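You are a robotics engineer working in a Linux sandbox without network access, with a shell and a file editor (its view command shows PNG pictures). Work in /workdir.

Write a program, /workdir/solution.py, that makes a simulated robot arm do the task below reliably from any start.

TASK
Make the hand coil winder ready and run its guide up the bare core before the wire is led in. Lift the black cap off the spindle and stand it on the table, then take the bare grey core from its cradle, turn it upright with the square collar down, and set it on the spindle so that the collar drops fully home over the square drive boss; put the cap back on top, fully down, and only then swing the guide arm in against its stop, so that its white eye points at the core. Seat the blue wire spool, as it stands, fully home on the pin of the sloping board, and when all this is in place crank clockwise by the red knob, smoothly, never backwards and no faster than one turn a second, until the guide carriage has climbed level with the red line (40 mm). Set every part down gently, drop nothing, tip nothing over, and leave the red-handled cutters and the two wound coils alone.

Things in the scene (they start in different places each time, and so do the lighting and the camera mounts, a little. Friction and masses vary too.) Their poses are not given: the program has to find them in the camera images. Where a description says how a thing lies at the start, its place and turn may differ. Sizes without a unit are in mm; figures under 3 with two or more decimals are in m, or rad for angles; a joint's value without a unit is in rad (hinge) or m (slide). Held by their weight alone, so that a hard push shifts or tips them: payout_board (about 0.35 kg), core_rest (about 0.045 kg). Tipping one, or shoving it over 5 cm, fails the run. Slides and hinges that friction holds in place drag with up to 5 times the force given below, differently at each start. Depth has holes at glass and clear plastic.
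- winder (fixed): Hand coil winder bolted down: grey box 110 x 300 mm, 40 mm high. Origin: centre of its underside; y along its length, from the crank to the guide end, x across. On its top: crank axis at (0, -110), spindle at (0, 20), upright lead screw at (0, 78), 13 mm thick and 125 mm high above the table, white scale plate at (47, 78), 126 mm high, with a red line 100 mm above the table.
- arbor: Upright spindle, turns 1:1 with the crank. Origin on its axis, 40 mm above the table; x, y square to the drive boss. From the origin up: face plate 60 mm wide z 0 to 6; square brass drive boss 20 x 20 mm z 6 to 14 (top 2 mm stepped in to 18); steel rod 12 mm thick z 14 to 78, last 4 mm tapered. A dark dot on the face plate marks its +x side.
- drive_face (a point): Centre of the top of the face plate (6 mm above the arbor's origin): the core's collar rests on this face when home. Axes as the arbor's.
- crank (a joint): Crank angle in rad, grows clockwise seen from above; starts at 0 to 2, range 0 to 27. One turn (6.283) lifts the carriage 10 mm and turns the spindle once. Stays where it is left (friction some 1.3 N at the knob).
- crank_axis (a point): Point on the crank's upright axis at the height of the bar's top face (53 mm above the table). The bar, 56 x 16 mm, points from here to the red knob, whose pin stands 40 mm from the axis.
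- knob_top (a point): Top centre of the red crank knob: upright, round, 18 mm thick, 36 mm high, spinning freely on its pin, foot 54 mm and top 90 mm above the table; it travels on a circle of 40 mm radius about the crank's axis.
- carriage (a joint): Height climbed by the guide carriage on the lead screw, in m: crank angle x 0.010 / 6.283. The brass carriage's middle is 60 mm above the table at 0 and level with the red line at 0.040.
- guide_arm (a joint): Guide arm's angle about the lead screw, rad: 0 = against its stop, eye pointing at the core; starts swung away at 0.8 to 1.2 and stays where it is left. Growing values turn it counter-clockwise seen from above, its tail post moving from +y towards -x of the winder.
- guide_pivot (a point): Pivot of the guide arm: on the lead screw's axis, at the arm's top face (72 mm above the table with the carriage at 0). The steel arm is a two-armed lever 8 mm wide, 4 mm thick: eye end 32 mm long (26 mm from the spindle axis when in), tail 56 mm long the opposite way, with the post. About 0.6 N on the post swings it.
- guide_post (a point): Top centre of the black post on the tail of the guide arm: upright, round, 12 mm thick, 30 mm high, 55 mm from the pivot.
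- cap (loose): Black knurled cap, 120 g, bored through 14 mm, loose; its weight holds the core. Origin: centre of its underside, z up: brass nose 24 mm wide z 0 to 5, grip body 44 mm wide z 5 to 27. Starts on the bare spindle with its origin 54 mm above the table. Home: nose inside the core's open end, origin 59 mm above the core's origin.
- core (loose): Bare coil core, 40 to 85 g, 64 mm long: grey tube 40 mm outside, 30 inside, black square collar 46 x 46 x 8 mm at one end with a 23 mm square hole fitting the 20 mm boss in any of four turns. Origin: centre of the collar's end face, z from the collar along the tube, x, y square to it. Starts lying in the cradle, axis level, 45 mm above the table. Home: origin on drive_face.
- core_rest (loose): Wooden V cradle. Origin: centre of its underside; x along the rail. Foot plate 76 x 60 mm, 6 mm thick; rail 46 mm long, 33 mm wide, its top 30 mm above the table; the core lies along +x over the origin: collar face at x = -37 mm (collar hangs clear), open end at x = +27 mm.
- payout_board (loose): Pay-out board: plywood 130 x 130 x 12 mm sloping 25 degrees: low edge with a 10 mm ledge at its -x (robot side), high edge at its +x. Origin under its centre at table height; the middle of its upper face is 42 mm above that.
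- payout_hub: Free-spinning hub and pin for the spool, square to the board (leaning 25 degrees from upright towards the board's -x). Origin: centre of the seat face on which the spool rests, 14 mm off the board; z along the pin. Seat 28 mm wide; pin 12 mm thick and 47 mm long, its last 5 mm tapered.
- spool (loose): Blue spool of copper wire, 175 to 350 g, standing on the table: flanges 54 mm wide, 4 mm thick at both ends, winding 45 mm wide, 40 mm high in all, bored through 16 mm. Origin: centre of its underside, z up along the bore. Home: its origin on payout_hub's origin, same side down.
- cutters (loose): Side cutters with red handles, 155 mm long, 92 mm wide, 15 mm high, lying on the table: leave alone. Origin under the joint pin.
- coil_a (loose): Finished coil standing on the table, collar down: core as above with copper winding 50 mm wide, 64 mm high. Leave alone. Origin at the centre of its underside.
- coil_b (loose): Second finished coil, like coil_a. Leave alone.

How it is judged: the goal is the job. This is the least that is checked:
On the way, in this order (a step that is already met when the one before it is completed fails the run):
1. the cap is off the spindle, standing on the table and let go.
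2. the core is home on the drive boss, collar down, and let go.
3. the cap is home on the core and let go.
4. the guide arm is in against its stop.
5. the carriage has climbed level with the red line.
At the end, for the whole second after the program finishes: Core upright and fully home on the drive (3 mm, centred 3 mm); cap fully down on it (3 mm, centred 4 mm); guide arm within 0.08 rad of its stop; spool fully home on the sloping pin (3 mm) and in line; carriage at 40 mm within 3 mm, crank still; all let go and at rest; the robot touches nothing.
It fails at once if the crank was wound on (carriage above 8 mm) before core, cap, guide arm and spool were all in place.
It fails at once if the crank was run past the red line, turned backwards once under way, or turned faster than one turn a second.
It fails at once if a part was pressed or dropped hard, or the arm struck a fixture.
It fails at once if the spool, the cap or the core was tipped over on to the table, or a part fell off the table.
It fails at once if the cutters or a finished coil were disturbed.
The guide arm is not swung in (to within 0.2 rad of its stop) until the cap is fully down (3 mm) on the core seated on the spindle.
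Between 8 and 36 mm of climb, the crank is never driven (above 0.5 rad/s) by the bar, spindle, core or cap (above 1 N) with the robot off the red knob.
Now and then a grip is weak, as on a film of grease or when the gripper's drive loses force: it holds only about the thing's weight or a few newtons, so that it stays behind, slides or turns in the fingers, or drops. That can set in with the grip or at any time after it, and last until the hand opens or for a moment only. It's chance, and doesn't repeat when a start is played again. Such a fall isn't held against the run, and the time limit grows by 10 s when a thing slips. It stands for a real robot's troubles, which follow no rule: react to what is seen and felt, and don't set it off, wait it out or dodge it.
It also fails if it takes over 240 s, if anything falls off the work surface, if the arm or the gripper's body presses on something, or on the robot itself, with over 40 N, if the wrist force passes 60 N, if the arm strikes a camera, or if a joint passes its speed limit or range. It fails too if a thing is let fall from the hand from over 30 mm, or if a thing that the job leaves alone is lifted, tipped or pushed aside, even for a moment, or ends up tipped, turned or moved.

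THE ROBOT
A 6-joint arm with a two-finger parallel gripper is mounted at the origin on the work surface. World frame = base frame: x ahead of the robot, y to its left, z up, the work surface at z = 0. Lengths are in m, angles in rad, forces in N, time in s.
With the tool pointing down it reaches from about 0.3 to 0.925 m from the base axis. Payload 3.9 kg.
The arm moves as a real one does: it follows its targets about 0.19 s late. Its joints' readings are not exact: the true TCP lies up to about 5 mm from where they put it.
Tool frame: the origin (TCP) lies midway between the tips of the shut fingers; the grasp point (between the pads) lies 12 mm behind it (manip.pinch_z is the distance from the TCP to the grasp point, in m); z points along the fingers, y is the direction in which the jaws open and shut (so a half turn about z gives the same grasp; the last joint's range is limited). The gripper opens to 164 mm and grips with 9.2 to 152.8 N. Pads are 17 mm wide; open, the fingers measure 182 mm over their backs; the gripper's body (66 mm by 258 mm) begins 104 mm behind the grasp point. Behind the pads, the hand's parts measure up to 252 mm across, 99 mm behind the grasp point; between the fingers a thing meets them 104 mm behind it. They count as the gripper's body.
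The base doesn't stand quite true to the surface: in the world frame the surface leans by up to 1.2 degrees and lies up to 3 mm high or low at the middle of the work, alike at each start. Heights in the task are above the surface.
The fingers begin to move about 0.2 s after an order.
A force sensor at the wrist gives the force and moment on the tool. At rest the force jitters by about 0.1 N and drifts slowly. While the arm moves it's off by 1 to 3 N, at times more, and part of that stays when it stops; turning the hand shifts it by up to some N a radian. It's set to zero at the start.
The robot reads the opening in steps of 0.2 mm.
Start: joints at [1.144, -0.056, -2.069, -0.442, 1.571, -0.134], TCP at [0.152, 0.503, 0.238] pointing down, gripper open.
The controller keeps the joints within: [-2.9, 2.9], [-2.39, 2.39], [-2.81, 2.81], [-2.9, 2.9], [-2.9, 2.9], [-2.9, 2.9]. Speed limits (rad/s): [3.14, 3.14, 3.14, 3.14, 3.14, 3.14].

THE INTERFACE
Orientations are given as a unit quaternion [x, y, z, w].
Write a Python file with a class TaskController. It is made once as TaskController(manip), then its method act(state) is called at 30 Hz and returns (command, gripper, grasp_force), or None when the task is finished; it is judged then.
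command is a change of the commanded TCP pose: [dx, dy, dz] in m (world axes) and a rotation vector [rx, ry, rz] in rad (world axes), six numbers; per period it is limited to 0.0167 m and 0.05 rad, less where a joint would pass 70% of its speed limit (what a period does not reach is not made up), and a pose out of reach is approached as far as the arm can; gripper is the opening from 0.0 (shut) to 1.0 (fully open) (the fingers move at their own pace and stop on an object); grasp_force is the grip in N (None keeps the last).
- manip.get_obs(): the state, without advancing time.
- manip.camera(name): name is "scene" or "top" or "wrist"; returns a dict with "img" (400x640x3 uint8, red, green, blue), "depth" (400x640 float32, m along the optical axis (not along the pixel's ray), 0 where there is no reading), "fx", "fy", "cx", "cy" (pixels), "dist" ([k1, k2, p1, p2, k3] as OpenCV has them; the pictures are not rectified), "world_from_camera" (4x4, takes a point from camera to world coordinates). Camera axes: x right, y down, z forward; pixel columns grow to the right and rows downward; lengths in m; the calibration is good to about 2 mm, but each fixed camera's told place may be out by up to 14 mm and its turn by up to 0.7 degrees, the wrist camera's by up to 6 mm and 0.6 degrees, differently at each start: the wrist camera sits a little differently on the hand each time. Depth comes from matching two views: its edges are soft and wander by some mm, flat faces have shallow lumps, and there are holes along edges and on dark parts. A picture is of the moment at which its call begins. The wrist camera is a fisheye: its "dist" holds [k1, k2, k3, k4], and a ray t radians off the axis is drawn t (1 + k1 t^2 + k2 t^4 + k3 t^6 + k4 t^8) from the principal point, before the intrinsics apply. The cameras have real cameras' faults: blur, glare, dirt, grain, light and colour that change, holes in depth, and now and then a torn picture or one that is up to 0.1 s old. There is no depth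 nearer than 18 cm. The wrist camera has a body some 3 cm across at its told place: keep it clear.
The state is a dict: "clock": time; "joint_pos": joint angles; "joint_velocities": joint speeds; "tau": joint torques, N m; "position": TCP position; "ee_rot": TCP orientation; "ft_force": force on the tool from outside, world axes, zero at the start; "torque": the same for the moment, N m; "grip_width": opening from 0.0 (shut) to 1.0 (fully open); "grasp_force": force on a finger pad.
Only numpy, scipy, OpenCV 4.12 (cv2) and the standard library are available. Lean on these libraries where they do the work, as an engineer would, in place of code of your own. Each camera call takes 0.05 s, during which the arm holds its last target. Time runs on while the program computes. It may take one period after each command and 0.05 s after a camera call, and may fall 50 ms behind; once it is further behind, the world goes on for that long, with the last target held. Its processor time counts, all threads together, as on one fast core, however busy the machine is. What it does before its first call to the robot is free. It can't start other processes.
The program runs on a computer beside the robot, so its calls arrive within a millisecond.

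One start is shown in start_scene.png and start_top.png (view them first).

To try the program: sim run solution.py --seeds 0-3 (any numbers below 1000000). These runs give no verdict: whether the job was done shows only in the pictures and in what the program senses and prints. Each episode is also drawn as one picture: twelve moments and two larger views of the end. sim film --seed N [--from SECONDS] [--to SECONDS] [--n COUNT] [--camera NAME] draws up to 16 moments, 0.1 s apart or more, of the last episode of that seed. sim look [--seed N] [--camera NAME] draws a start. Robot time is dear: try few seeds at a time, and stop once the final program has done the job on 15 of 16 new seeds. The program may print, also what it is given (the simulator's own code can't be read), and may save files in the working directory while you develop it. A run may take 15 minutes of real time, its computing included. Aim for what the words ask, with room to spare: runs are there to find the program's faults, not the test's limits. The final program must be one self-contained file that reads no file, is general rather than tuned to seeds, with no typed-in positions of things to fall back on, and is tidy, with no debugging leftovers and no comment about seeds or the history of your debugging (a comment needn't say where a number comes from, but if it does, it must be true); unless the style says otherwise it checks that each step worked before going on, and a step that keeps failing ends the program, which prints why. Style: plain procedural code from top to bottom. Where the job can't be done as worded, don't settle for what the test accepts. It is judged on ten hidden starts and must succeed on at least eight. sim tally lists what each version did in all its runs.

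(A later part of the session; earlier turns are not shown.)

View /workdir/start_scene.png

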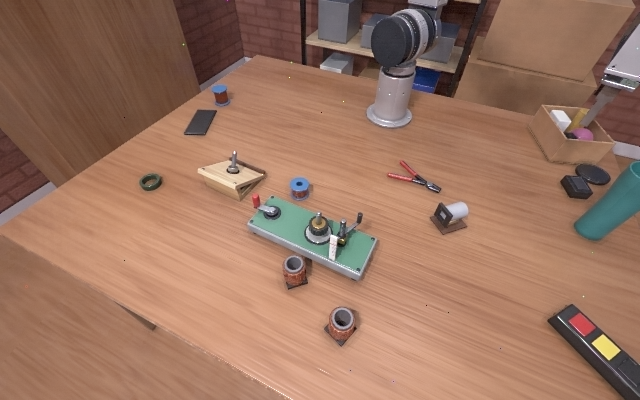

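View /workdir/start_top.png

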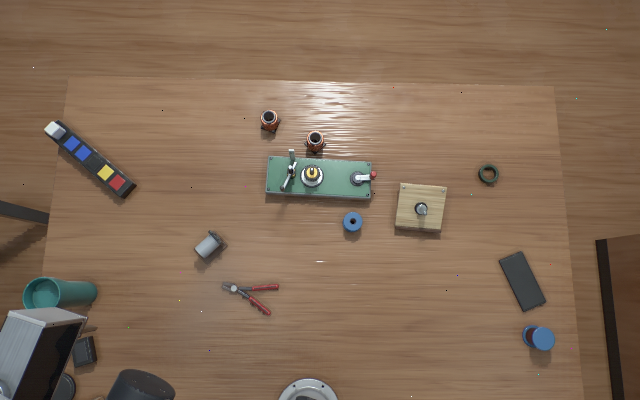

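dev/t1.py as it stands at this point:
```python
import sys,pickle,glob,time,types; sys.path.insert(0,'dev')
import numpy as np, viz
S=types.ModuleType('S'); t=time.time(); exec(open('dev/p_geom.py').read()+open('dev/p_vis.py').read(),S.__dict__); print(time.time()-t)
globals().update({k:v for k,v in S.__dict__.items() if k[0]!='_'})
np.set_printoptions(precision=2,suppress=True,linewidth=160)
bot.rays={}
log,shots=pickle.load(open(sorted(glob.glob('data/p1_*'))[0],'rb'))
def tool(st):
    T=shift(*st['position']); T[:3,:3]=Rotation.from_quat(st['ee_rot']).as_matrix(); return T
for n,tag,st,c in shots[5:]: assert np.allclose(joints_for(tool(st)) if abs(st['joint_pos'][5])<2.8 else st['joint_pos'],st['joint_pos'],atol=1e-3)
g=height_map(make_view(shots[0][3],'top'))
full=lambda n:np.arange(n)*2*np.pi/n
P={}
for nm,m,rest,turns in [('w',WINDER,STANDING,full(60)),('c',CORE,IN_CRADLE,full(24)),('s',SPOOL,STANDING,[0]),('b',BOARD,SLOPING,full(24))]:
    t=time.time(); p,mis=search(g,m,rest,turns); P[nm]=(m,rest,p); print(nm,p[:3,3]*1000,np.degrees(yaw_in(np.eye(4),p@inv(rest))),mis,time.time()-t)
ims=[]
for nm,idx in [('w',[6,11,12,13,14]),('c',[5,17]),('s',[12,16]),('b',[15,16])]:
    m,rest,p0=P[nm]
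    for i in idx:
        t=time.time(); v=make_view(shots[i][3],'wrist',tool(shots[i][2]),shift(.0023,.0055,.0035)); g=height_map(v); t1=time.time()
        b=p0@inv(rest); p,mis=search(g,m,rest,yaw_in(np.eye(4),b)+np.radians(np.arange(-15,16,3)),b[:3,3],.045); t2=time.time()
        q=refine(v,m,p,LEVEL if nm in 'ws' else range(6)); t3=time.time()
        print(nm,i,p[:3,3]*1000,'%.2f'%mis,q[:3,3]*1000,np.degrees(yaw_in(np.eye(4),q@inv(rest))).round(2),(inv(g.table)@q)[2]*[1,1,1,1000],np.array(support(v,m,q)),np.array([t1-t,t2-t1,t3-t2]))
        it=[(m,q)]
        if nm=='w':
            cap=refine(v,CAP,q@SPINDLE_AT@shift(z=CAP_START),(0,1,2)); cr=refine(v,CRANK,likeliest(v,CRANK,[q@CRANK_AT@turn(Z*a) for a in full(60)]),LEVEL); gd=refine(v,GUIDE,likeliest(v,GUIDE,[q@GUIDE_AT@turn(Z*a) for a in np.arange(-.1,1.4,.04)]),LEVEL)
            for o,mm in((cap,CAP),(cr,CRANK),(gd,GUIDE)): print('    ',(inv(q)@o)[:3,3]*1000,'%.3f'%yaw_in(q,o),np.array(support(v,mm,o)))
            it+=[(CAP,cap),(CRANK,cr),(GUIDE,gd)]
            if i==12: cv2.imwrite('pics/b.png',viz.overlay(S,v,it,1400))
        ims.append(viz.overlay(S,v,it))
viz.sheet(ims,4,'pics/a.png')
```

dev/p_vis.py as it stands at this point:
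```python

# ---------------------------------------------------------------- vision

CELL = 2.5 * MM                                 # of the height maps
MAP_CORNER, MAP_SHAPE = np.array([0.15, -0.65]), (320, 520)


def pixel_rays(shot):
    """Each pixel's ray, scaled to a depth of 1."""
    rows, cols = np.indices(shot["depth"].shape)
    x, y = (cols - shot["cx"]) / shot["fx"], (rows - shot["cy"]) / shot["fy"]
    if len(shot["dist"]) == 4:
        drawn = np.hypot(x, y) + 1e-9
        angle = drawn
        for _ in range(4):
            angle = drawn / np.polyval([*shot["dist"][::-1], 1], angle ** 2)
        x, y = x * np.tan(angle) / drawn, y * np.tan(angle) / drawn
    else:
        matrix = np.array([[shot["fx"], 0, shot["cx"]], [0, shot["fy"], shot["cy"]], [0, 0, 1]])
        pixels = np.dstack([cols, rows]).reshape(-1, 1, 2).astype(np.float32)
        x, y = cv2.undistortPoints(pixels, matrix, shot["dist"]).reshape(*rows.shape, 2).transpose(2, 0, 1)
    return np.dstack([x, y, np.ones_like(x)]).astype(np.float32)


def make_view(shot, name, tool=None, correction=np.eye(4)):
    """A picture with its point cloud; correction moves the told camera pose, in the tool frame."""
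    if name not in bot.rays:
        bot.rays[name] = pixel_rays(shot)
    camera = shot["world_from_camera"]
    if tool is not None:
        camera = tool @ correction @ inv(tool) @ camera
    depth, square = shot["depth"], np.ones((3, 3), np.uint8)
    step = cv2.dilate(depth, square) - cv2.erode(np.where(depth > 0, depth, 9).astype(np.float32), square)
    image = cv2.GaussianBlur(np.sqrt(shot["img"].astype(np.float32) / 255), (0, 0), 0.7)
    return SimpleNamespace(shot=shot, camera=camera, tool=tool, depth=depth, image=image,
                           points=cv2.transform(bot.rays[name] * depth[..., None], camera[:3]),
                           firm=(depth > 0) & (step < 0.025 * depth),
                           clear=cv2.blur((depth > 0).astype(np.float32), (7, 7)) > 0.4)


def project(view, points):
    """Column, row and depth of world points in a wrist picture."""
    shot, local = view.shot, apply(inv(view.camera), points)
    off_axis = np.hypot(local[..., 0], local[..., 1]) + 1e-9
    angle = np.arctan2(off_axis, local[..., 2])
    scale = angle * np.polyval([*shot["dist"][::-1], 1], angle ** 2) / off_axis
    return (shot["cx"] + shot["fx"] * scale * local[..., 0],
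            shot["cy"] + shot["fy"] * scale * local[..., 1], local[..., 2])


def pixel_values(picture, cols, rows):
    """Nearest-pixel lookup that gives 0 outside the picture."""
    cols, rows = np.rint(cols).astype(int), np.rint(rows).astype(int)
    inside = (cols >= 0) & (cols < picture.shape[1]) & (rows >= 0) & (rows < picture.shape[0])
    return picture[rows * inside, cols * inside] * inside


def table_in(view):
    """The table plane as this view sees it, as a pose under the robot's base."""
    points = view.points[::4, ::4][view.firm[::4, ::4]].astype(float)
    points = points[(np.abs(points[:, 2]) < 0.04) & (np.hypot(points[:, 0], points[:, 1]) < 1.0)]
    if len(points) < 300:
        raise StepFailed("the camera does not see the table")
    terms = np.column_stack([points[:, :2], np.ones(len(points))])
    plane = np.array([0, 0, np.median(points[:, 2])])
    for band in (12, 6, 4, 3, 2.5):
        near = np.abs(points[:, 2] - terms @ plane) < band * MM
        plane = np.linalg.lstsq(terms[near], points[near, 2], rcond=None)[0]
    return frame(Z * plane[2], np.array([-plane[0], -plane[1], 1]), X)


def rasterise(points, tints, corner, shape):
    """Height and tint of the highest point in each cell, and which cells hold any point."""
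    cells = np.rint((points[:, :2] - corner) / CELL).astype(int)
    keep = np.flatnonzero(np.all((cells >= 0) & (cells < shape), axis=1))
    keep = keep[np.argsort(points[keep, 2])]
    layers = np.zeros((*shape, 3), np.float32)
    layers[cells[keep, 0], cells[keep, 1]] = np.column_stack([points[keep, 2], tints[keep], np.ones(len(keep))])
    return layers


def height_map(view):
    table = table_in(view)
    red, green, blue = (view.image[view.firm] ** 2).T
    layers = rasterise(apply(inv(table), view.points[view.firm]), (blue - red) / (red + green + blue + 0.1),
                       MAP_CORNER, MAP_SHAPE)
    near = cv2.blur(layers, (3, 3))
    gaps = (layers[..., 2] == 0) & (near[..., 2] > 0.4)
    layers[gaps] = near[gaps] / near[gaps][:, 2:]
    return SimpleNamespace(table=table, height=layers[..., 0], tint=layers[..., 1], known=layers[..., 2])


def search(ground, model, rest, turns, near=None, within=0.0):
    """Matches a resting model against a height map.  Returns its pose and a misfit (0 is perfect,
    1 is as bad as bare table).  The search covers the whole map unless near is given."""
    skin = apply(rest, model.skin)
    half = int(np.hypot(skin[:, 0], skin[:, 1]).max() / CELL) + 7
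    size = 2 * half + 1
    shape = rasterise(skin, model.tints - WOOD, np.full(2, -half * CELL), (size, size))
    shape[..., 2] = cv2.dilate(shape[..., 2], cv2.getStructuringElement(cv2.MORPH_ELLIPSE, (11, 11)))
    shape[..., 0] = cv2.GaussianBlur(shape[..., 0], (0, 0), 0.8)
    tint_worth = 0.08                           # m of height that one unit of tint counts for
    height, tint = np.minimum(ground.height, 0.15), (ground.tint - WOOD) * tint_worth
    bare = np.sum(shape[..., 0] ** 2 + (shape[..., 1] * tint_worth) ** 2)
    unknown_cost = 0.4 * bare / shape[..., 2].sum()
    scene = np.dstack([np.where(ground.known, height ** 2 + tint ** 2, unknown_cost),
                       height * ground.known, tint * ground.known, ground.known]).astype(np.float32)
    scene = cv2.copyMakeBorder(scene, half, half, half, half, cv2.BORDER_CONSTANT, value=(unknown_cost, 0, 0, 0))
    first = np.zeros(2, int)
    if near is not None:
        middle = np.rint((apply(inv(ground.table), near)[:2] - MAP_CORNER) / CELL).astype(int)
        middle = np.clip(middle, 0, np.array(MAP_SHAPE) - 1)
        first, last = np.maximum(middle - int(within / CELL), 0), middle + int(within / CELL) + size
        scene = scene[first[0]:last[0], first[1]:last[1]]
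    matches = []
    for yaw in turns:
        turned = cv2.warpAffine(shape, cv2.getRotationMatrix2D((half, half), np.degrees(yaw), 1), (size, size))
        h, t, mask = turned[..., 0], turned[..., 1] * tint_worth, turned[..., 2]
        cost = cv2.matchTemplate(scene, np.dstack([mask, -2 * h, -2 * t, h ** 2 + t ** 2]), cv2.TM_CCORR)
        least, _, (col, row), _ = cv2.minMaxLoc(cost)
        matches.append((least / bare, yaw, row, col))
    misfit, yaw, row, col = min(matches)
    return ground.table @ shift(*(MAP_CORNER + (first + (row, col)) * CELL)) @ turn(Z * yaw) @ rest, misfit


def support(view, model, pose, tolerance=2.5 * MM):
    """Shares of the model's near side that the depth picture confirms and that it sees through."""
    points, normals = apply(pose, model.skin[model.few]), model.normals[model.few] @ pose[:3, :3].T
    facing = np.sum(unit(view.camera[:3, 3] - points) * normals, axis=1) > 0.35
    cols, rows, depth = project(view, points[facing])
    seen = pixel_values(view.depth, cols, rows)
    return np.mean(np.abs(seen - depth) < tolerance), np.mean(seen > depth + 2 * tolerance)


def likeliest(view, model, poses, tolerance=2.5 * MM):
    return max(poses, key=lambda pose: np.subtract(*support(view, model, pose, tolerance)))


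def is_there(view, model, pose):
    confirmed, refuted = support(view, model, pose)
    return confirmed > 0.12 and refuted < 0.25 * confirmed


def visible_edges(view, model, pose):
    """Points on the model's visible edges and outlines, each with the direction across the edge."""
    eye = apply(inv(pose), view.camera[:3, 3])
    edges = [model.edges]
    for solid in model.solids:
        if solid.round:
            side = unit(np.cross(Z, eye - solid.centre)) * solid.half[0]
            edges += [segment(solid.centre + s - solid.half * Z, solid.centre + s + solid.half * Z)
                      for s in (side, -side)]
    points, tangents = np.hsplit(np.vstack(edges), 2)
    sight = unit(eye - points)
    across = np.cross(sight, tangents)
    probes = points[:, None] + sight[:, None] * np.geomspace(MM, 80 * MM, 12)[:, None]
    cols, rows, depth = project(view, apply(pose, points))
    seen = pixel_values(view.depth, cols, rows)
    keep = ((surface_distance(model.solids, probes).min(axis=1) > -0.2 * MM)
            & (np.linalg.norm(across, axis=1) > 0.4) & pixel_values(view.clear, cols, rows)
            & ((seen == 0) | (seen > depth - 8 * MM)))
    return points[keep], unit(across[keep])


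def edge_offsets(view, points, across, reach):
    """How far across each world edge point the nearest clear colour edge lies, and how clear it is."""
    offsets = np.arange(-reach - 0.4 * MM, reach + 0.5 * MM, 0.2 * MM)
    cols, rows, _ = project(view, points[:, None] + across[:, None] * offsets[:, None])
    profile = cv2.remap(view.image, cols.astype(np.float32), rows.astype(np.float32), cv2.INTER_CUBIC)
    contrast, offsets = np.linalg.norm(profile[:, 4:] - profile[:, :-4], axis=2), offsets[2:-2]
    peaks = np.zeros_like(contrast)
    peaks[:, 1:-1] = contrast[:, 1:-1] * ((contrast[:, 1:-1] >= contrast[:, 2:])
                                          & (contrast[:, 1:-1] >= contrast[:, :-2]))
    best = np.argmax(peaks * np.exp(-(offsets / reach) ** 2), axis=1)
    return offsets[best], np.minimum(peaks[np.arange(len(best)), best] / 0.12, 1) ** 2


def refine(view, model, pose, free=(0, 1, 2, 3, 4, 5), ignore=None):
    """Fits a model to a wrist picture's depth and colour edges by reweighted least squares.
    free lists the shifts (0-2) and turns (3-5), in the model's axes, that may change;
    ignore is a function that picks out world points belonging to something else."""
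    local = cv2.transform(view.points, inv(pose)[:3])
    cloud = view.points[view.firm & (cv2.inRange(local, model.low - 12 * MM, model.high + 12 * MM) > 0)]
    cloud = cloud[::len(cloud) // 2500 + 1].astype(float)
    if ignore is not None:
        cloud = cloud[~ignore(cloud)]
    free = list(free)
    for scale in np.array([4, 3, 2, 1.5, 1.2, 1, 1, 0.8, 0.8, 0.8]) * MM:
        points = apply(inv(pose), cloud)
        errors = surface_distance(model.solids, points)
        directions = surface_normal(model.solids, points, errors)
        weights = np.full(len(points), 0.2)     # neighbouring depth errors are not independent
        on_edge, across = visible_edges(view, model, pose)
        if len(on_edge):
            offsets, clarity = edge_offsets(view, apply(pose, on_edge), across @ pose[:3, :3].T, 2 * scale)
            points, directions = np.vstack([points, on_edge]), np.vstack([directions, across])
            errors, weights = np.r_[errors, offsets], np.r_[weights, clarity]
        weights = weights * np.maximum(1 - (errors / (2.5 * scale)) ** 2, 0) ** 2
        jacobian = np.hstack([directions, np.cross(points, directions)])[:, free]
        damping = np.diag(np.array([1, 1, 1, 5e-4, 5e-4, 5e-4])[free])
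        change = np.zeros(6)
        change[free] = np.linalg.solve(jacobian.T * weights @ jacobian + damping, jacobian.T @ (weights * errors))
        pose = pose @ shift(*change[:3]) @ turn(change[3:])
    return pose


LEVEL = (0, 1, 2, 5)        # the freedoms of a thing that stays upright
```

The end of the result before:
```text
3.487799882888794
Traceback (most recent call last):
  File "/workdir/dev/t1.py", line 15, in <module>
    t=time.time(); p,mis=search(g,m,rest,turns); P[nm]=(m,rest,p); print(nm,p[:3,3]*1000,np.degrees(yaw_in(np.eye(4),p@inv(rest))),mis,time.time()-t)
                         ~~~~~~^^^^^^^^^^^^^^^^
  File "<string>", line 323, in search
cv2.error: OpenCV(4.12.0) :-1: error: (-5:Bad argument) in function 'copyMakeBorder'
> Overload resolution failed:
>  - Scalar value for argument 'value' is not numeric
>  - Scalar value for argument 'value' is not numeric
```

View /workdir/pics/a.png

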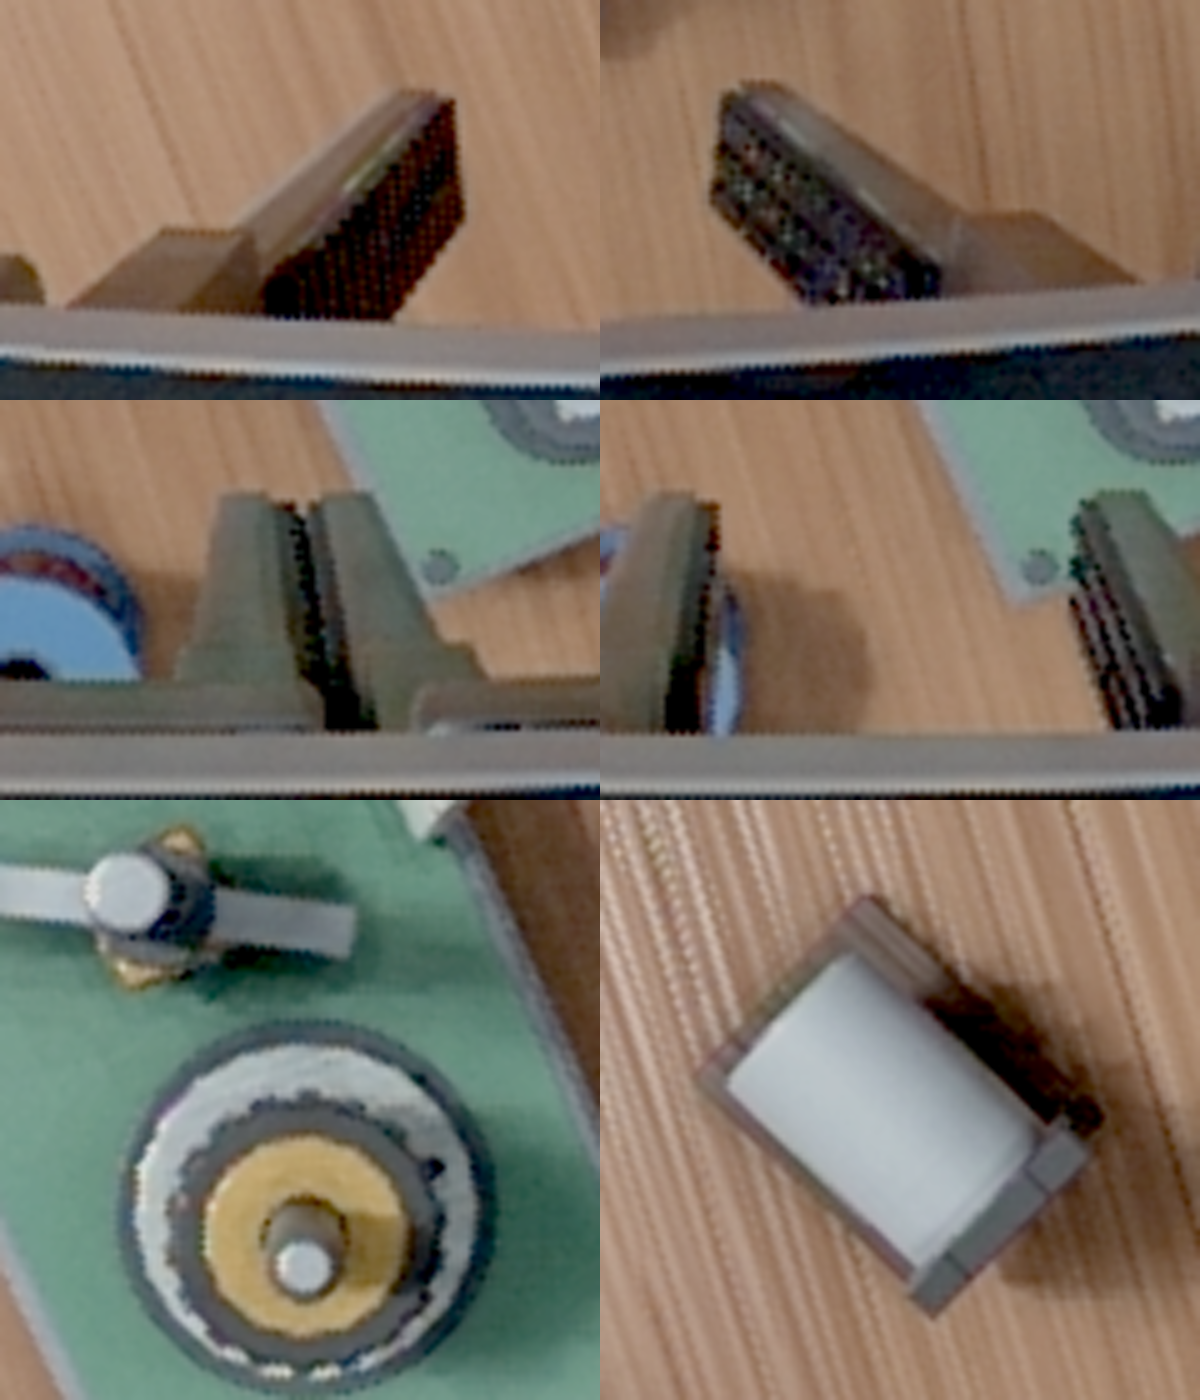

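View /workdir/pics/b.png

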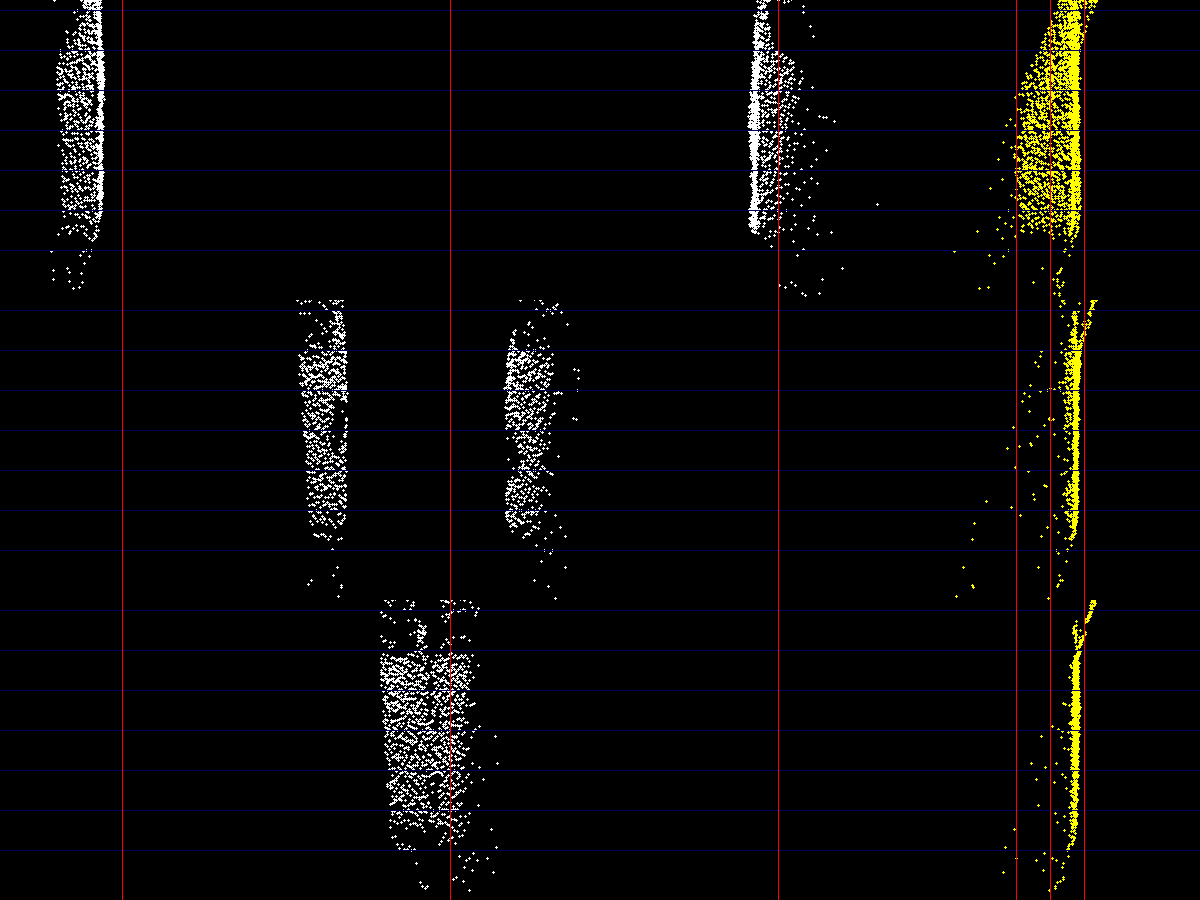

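```bash
cd /workdir; python3 - <<'EOF'
s=open('dev/p_vis.py').read()
s=s.replace("unknown_cost = 0.4 * bare / shape[..., 2].sum()","unknown_cost = float(0.4 * bare / shape[..., 2].sum())")
s=s.replace('''    red, green, blue = (view.image[view.firm] ** 2).T
    layers = rasterise(apply(inv(table), view.points[view.firm]), (blue - red) / (red + green + blue + 0.1),
''','''    usable = view.firm
    if view.tool is not None:
        usable = usable & (cv2.transform(view.points, inv(view.tool)[2:3]) > 10 * MM)   # beyond the fingers
    red, green, blue = (view.image[usable] ** 2).T
    layers = rasterise(apply(inv(table), view.points[usable]), (blue - red) / (red + green + blue + 0.1),
''')
open('dev/p_vis.py','w').write(s)
EOF
python3 dev/t1.py
```

```text
3.430459499359131
w [612.5   77.5   -5.13] 6.0004110467179235 0.14628829 9.795366048812866
c [436.14 334.69  41.  ] 120.00005171703634 0.17106524 6.563043594360352
s [490.  -70.   -5.1] 0.0004036468844803807 0.12891504 0.270099401473999
b [ 449.25 -287.62   49.21] 0.0004036468844803726 0.1430947 5.221094131469727
w 6 [625.    60.01   2.07] 0.18 [624.43  61.51   2.  ] 7.67 [-0.   -0.    1.   -0.06] [0.62 0.05] [0.14 0.55 0.17]
     [-0.12 19.95 54.2 ] -0.000 [0.69 0.09]
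     [   0.81 -110.04   53.01] -0.080 [0.52 0.1 ]
     [-0.32 77.54 72.12] 1.006 [0.52 0.13]
w 11 [625.    60.01   1.72] 0.22 [624.43  61.64   1.62] 7.33 [-0.    0.    1.   -0.09] [0.54 0.02] [0.09 0.42 0.1 ]
     [-0.11 20.01 54.22] -0.000 [0.71 0.06]
     [   1.49 -109.62   52.97] -0.094 [0.57 0.05]
     [-0.37 77.6  71.99] 1.013 [0.58 0.09]
w 12 [624.99  60.04   1.81] 0.19 [625.51  61.25   1.64] 7.2 [-0.    0.    1.   -0.15] [0.64 0.07] [0.11 0.58 0.19]
     [-0.74 19.59 54.21] -0.000 [0.66 0.07]
     [  -2.19 -109.92   53.18] -0.084 [0.36 0.07]
     [-1.47 76.95 72.23] 1.011 [0.59 0.1 ]
w 13 [625.    62.51   1.78] 0.20 [624.61  61.59   1.64] 8.12 [ 0.    0.    1.   -0.14] [0.61 0.02] [0.05 0.46 0.13]
     [ 0.46 20.51 54.32] 0.000 [0.71 0.05]
     [  -0.89 -104.19   52.66] -0.230 [0.35 0.05]
     [ 0.46 78.21 71.92] 1.004 [0.45 0.08]
w 14 [624.99  60.01   1.9 ] 0.20 [625.38  63.42   1.79] 8.11 [ 0.   -0.    1.   -0.09] [0.56 0.06] [0.09 0.46 0.13]
     [ 0.3  18.69 54.16] -0.000 [0.66 0.04]
     [  -1.91 -110.81   53.14] -0.102 [0.49 0.13]
     [ 0.18 76.7  72.26] 0.993 [0.31 0.02]
c 5 [444.42 316.76  45.36] 0.09 [446.75 317.56  44.95] 119.55 [-1.    0.01 -0.   44.59] [0.54 0.02] [0.08 0.2  0.06]
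c 17 [444.34 314.49  44.61] 0.16 [446.84 315.3   44.35] 119.63 [-1.   -0.01 -0.   44.74] [0.49 0.09] [0.08 0.2  0.08]
s 12 [499.99 -84.96   2.54] 0.14 [500.73 -85.34   2.5 ] 14.88 [-0.   -0.    1.   -0.04] [0.75 0.03] [0.1  0.16 0.12]
s 16 [500.   -87.49   2.07] 0.11 [499.16 -86.93   2.07] 14.57 [-0.  0.  1.  0.] [0.73 0.04] [0.09 0.17 0.11]
b 15 [ 461.53 -304.57   59.41] 0.12 [ 463.66 -303.55   59.6 ] 1.43 [ 0.42 -0.    0.91 54.89] [0.7  0.04] [0.09 0.26 0.08]
b 16 [ 461.57 -304.18   59.87] 0.20 [ 463.45 -304.17   59.97] 1.28 [ 0.42 -0.    0.91 54.79] [0.57 0.01] [0.08 0.28 0.08]
```

View /workdir/pics/a.png

View /workdir/pics/b.png

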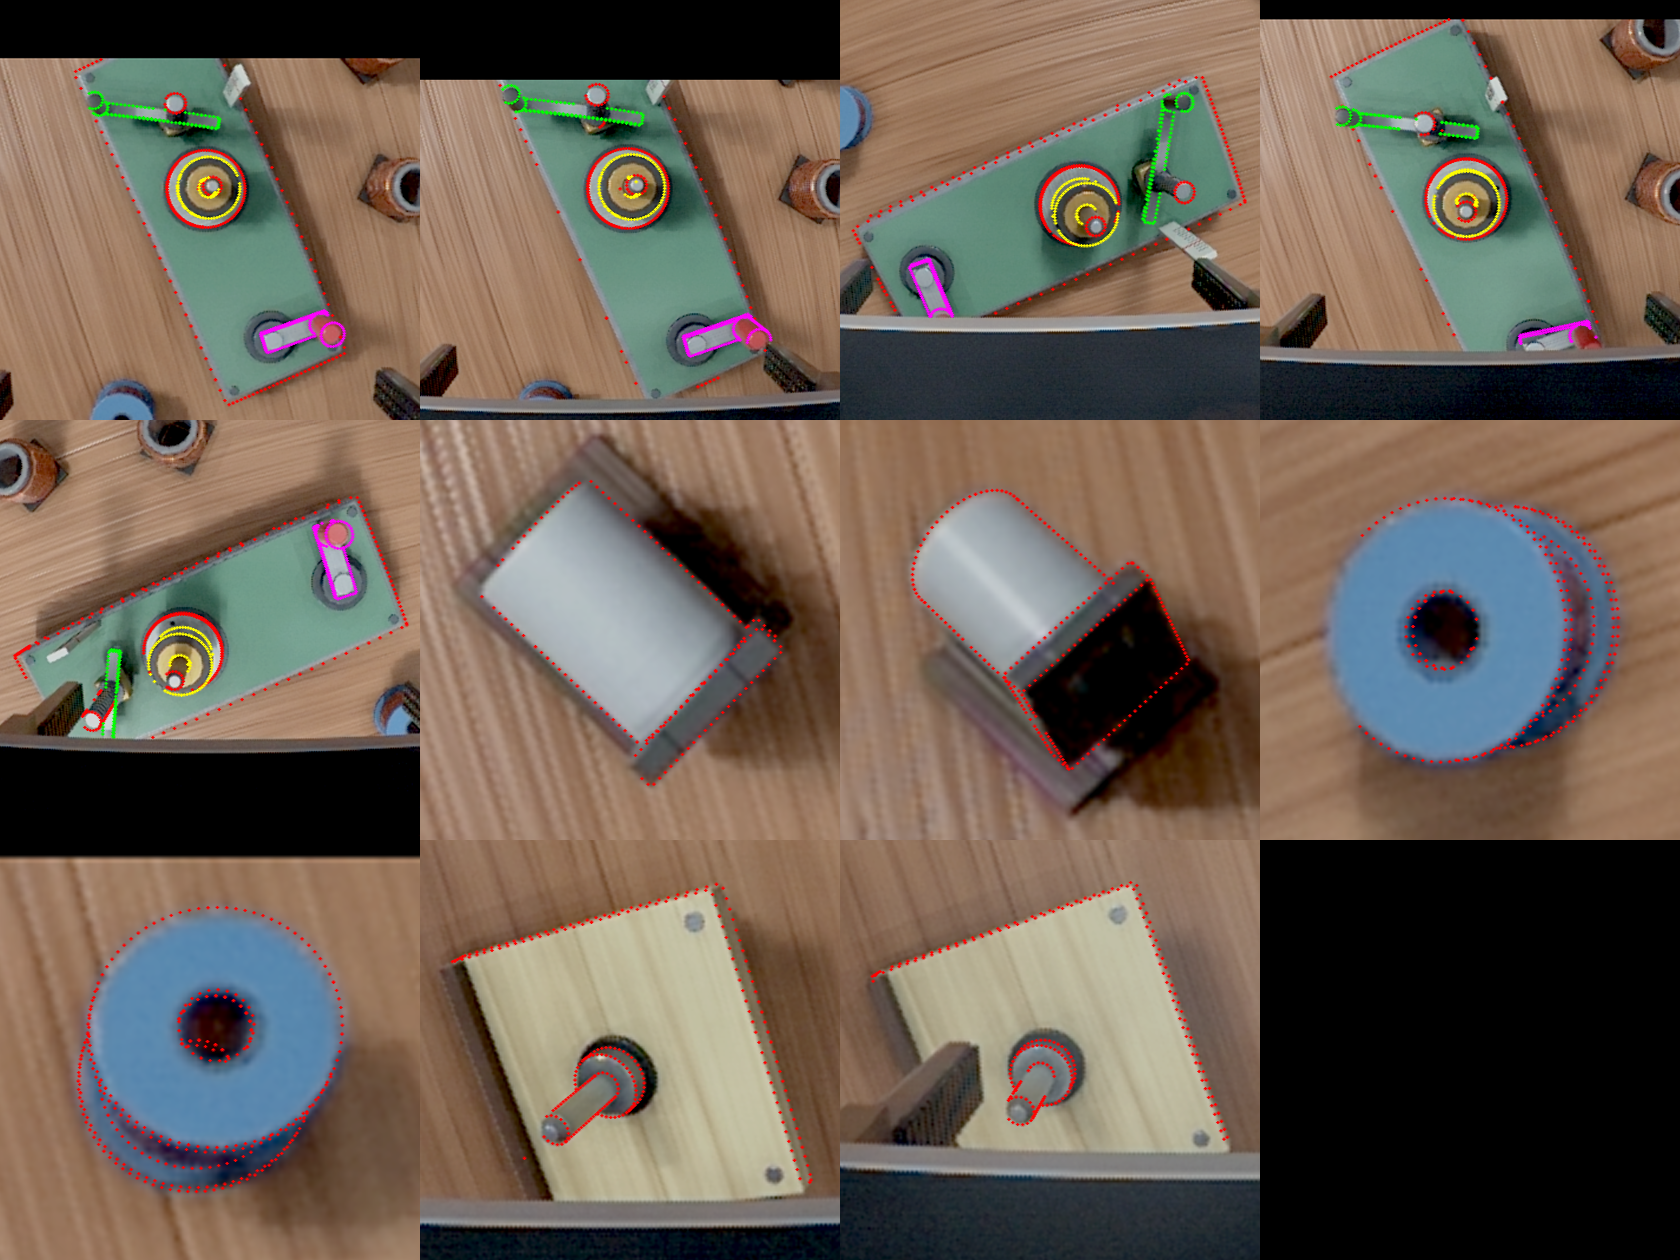

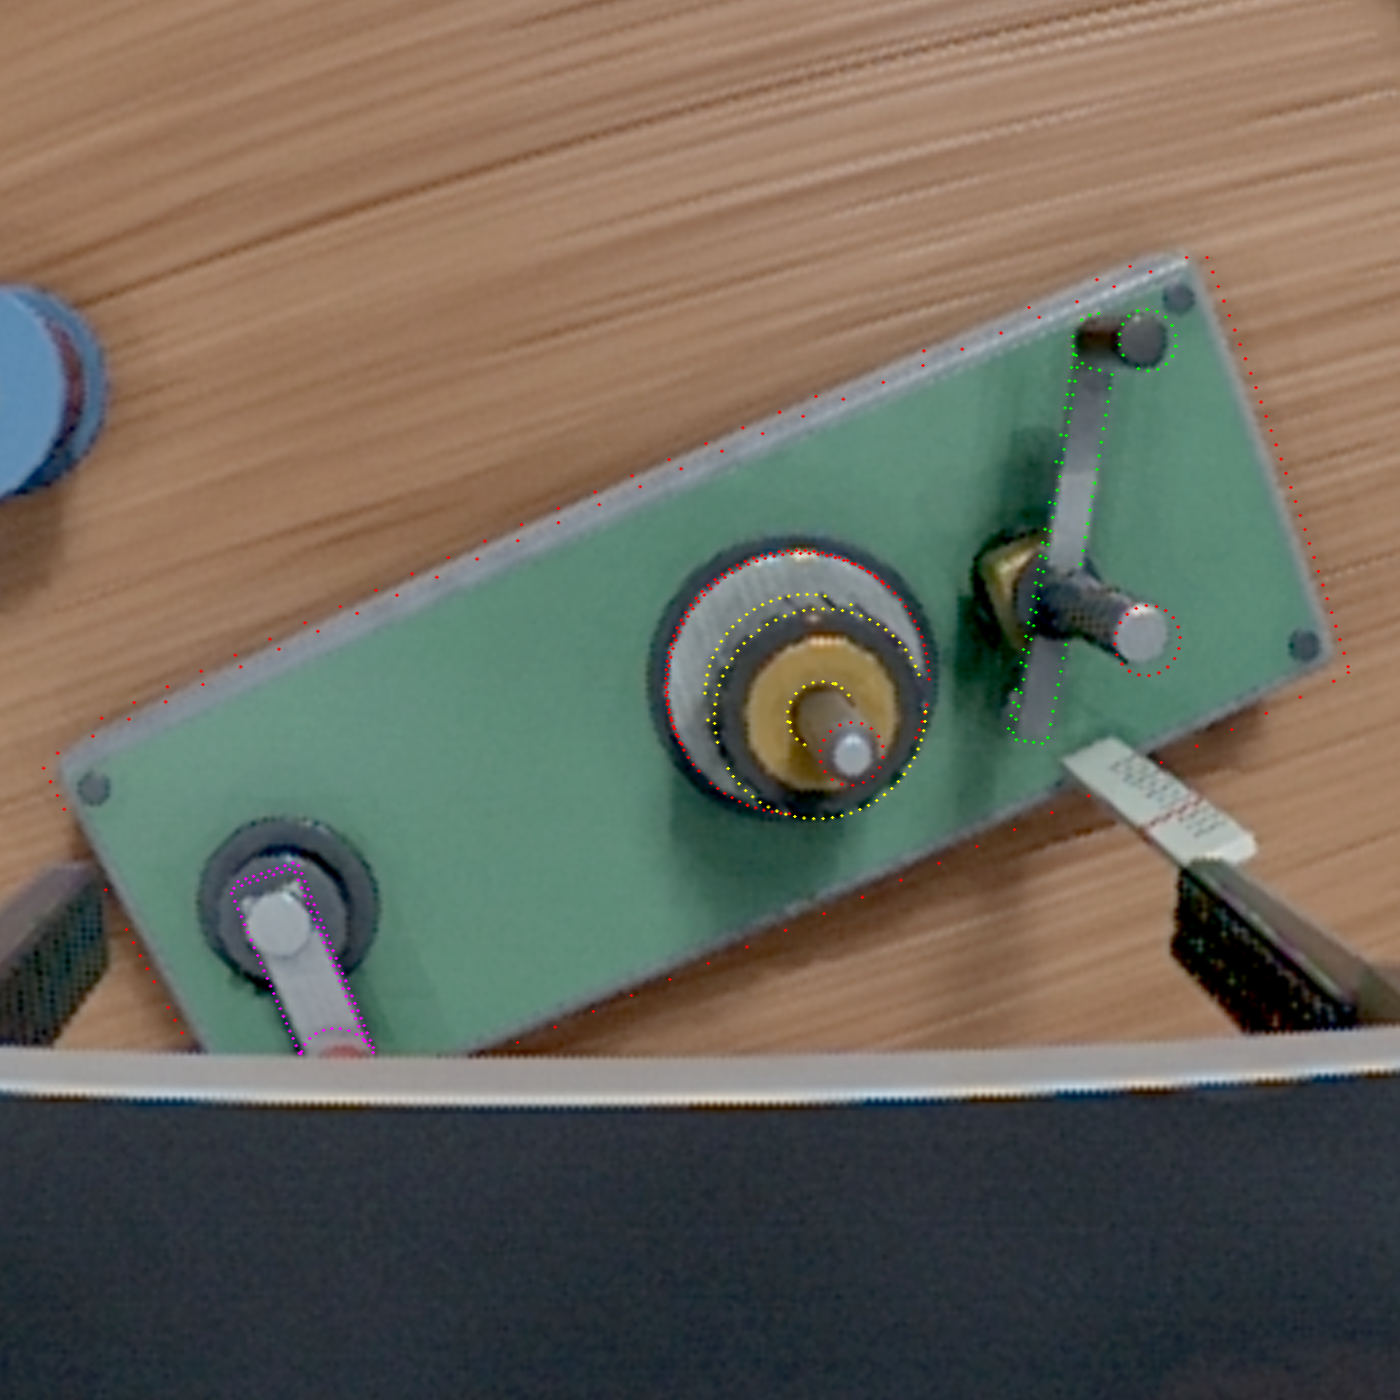

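```bash
cd /workdir; cat >> dev/viz.py <<'EOF'
def ortho(S,view,pose,x0,x1,y0,y1,k=5,tick=10):
    xs=np.arange(x0,x1,1/k); ys=np.arange(y0,y1,1/k); Xg,Yg=np.meshgrid(xs,ys,indexing='ij')
    c,r,_=S.project(view,S.apply(pose,np.dstack([Xg,Yg,0*Xg])*1e-3))
    im=(255*(view.shot['img'][...,::-1]/255.)**.6).astype(np.uint8)
    im=cv2.remap(im,c.astype(np.float32),r.astype(np.float32),cv2.INTER_CUBIC)
    for x in range(int(np.ceil(x0/tick))*tick,x1,tick):
        for y in range(int(np.ceil(y0/tick))*tick,y1,tick): cv2.circle(im,(int((y-y0)*k),int((x-x0)*k)),1,(0,0,255) if x%50 or y%50 else (255,255,0),-1)
    return im
EOF
cat >> dev/t1.py <<'EOF'
EOF
cat > dev/t2.py <<'EOF'
exec(open('dev/t1.py').read().split("g=height_map")[0])
def V(i): return make_view(shots[i][3],'wrist',tool(shots[i][2]),shift(.0023,.0055,.0035))
v=V(12); q=refine(v,WINDER,table_in(v)@shift(.6255,.0612)@turn(Z*np.radians(7.7)),(0,1,2))
a=viz.ortho(S,v,q@shift(z=.04),-65,65,-160,160)
v=V(14); q=refine(v,WINDER,table_in(v)@shift(.6255,.0634)@turn(Z*np.radians(7.7)),(0,1,2))
b=viz.ortho(S,v,q@shift(z=.04),-65,65,-160,160)
v=V(15); q=refine(v,BOARD,table_in(v)@shift(.4696,-.3035)@turn(Z*.025)@SLOPING)
c=viz.ortho(S,v,q@shift(z=-.014),-80,80,-80,80,4)
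v=V(13); q=refine(v,CAP,table_in(v)@shift(.6225,.0815,.054),(0,1,2))
d=viz.ortho(S,v,q@shift(z=.027),-40,40,-60,60,8,5)
cv2.imwrite('pics/a.png',np.vstack([a,b,np.hstack([c,d])]))
# finger orthos
ims=[]
for i in (6,12):
    v=V(i); T=v.tool
    ims.append(np.hstack([viz.ortho(S,v,T@shift(.0085,s*.082)@turn(Y*np.pi/2),-10,60,-20,20,8,5) for s in(-1,1)]+[viz.ortho(S,v,T@shift(0,s*.082)@turn(Y*np.pi/2)@turn(X*np.pi/2),-10,60,-20,20,8,5) for s in(-1,1)]))
cv2.imwrite('pics/b.png',np.vstack(ims))
EOF
python3 dev/t2.py
```

View /workdir/pics/a.png

View /workdir/pics/b.png

```text
3.238938093185425
```

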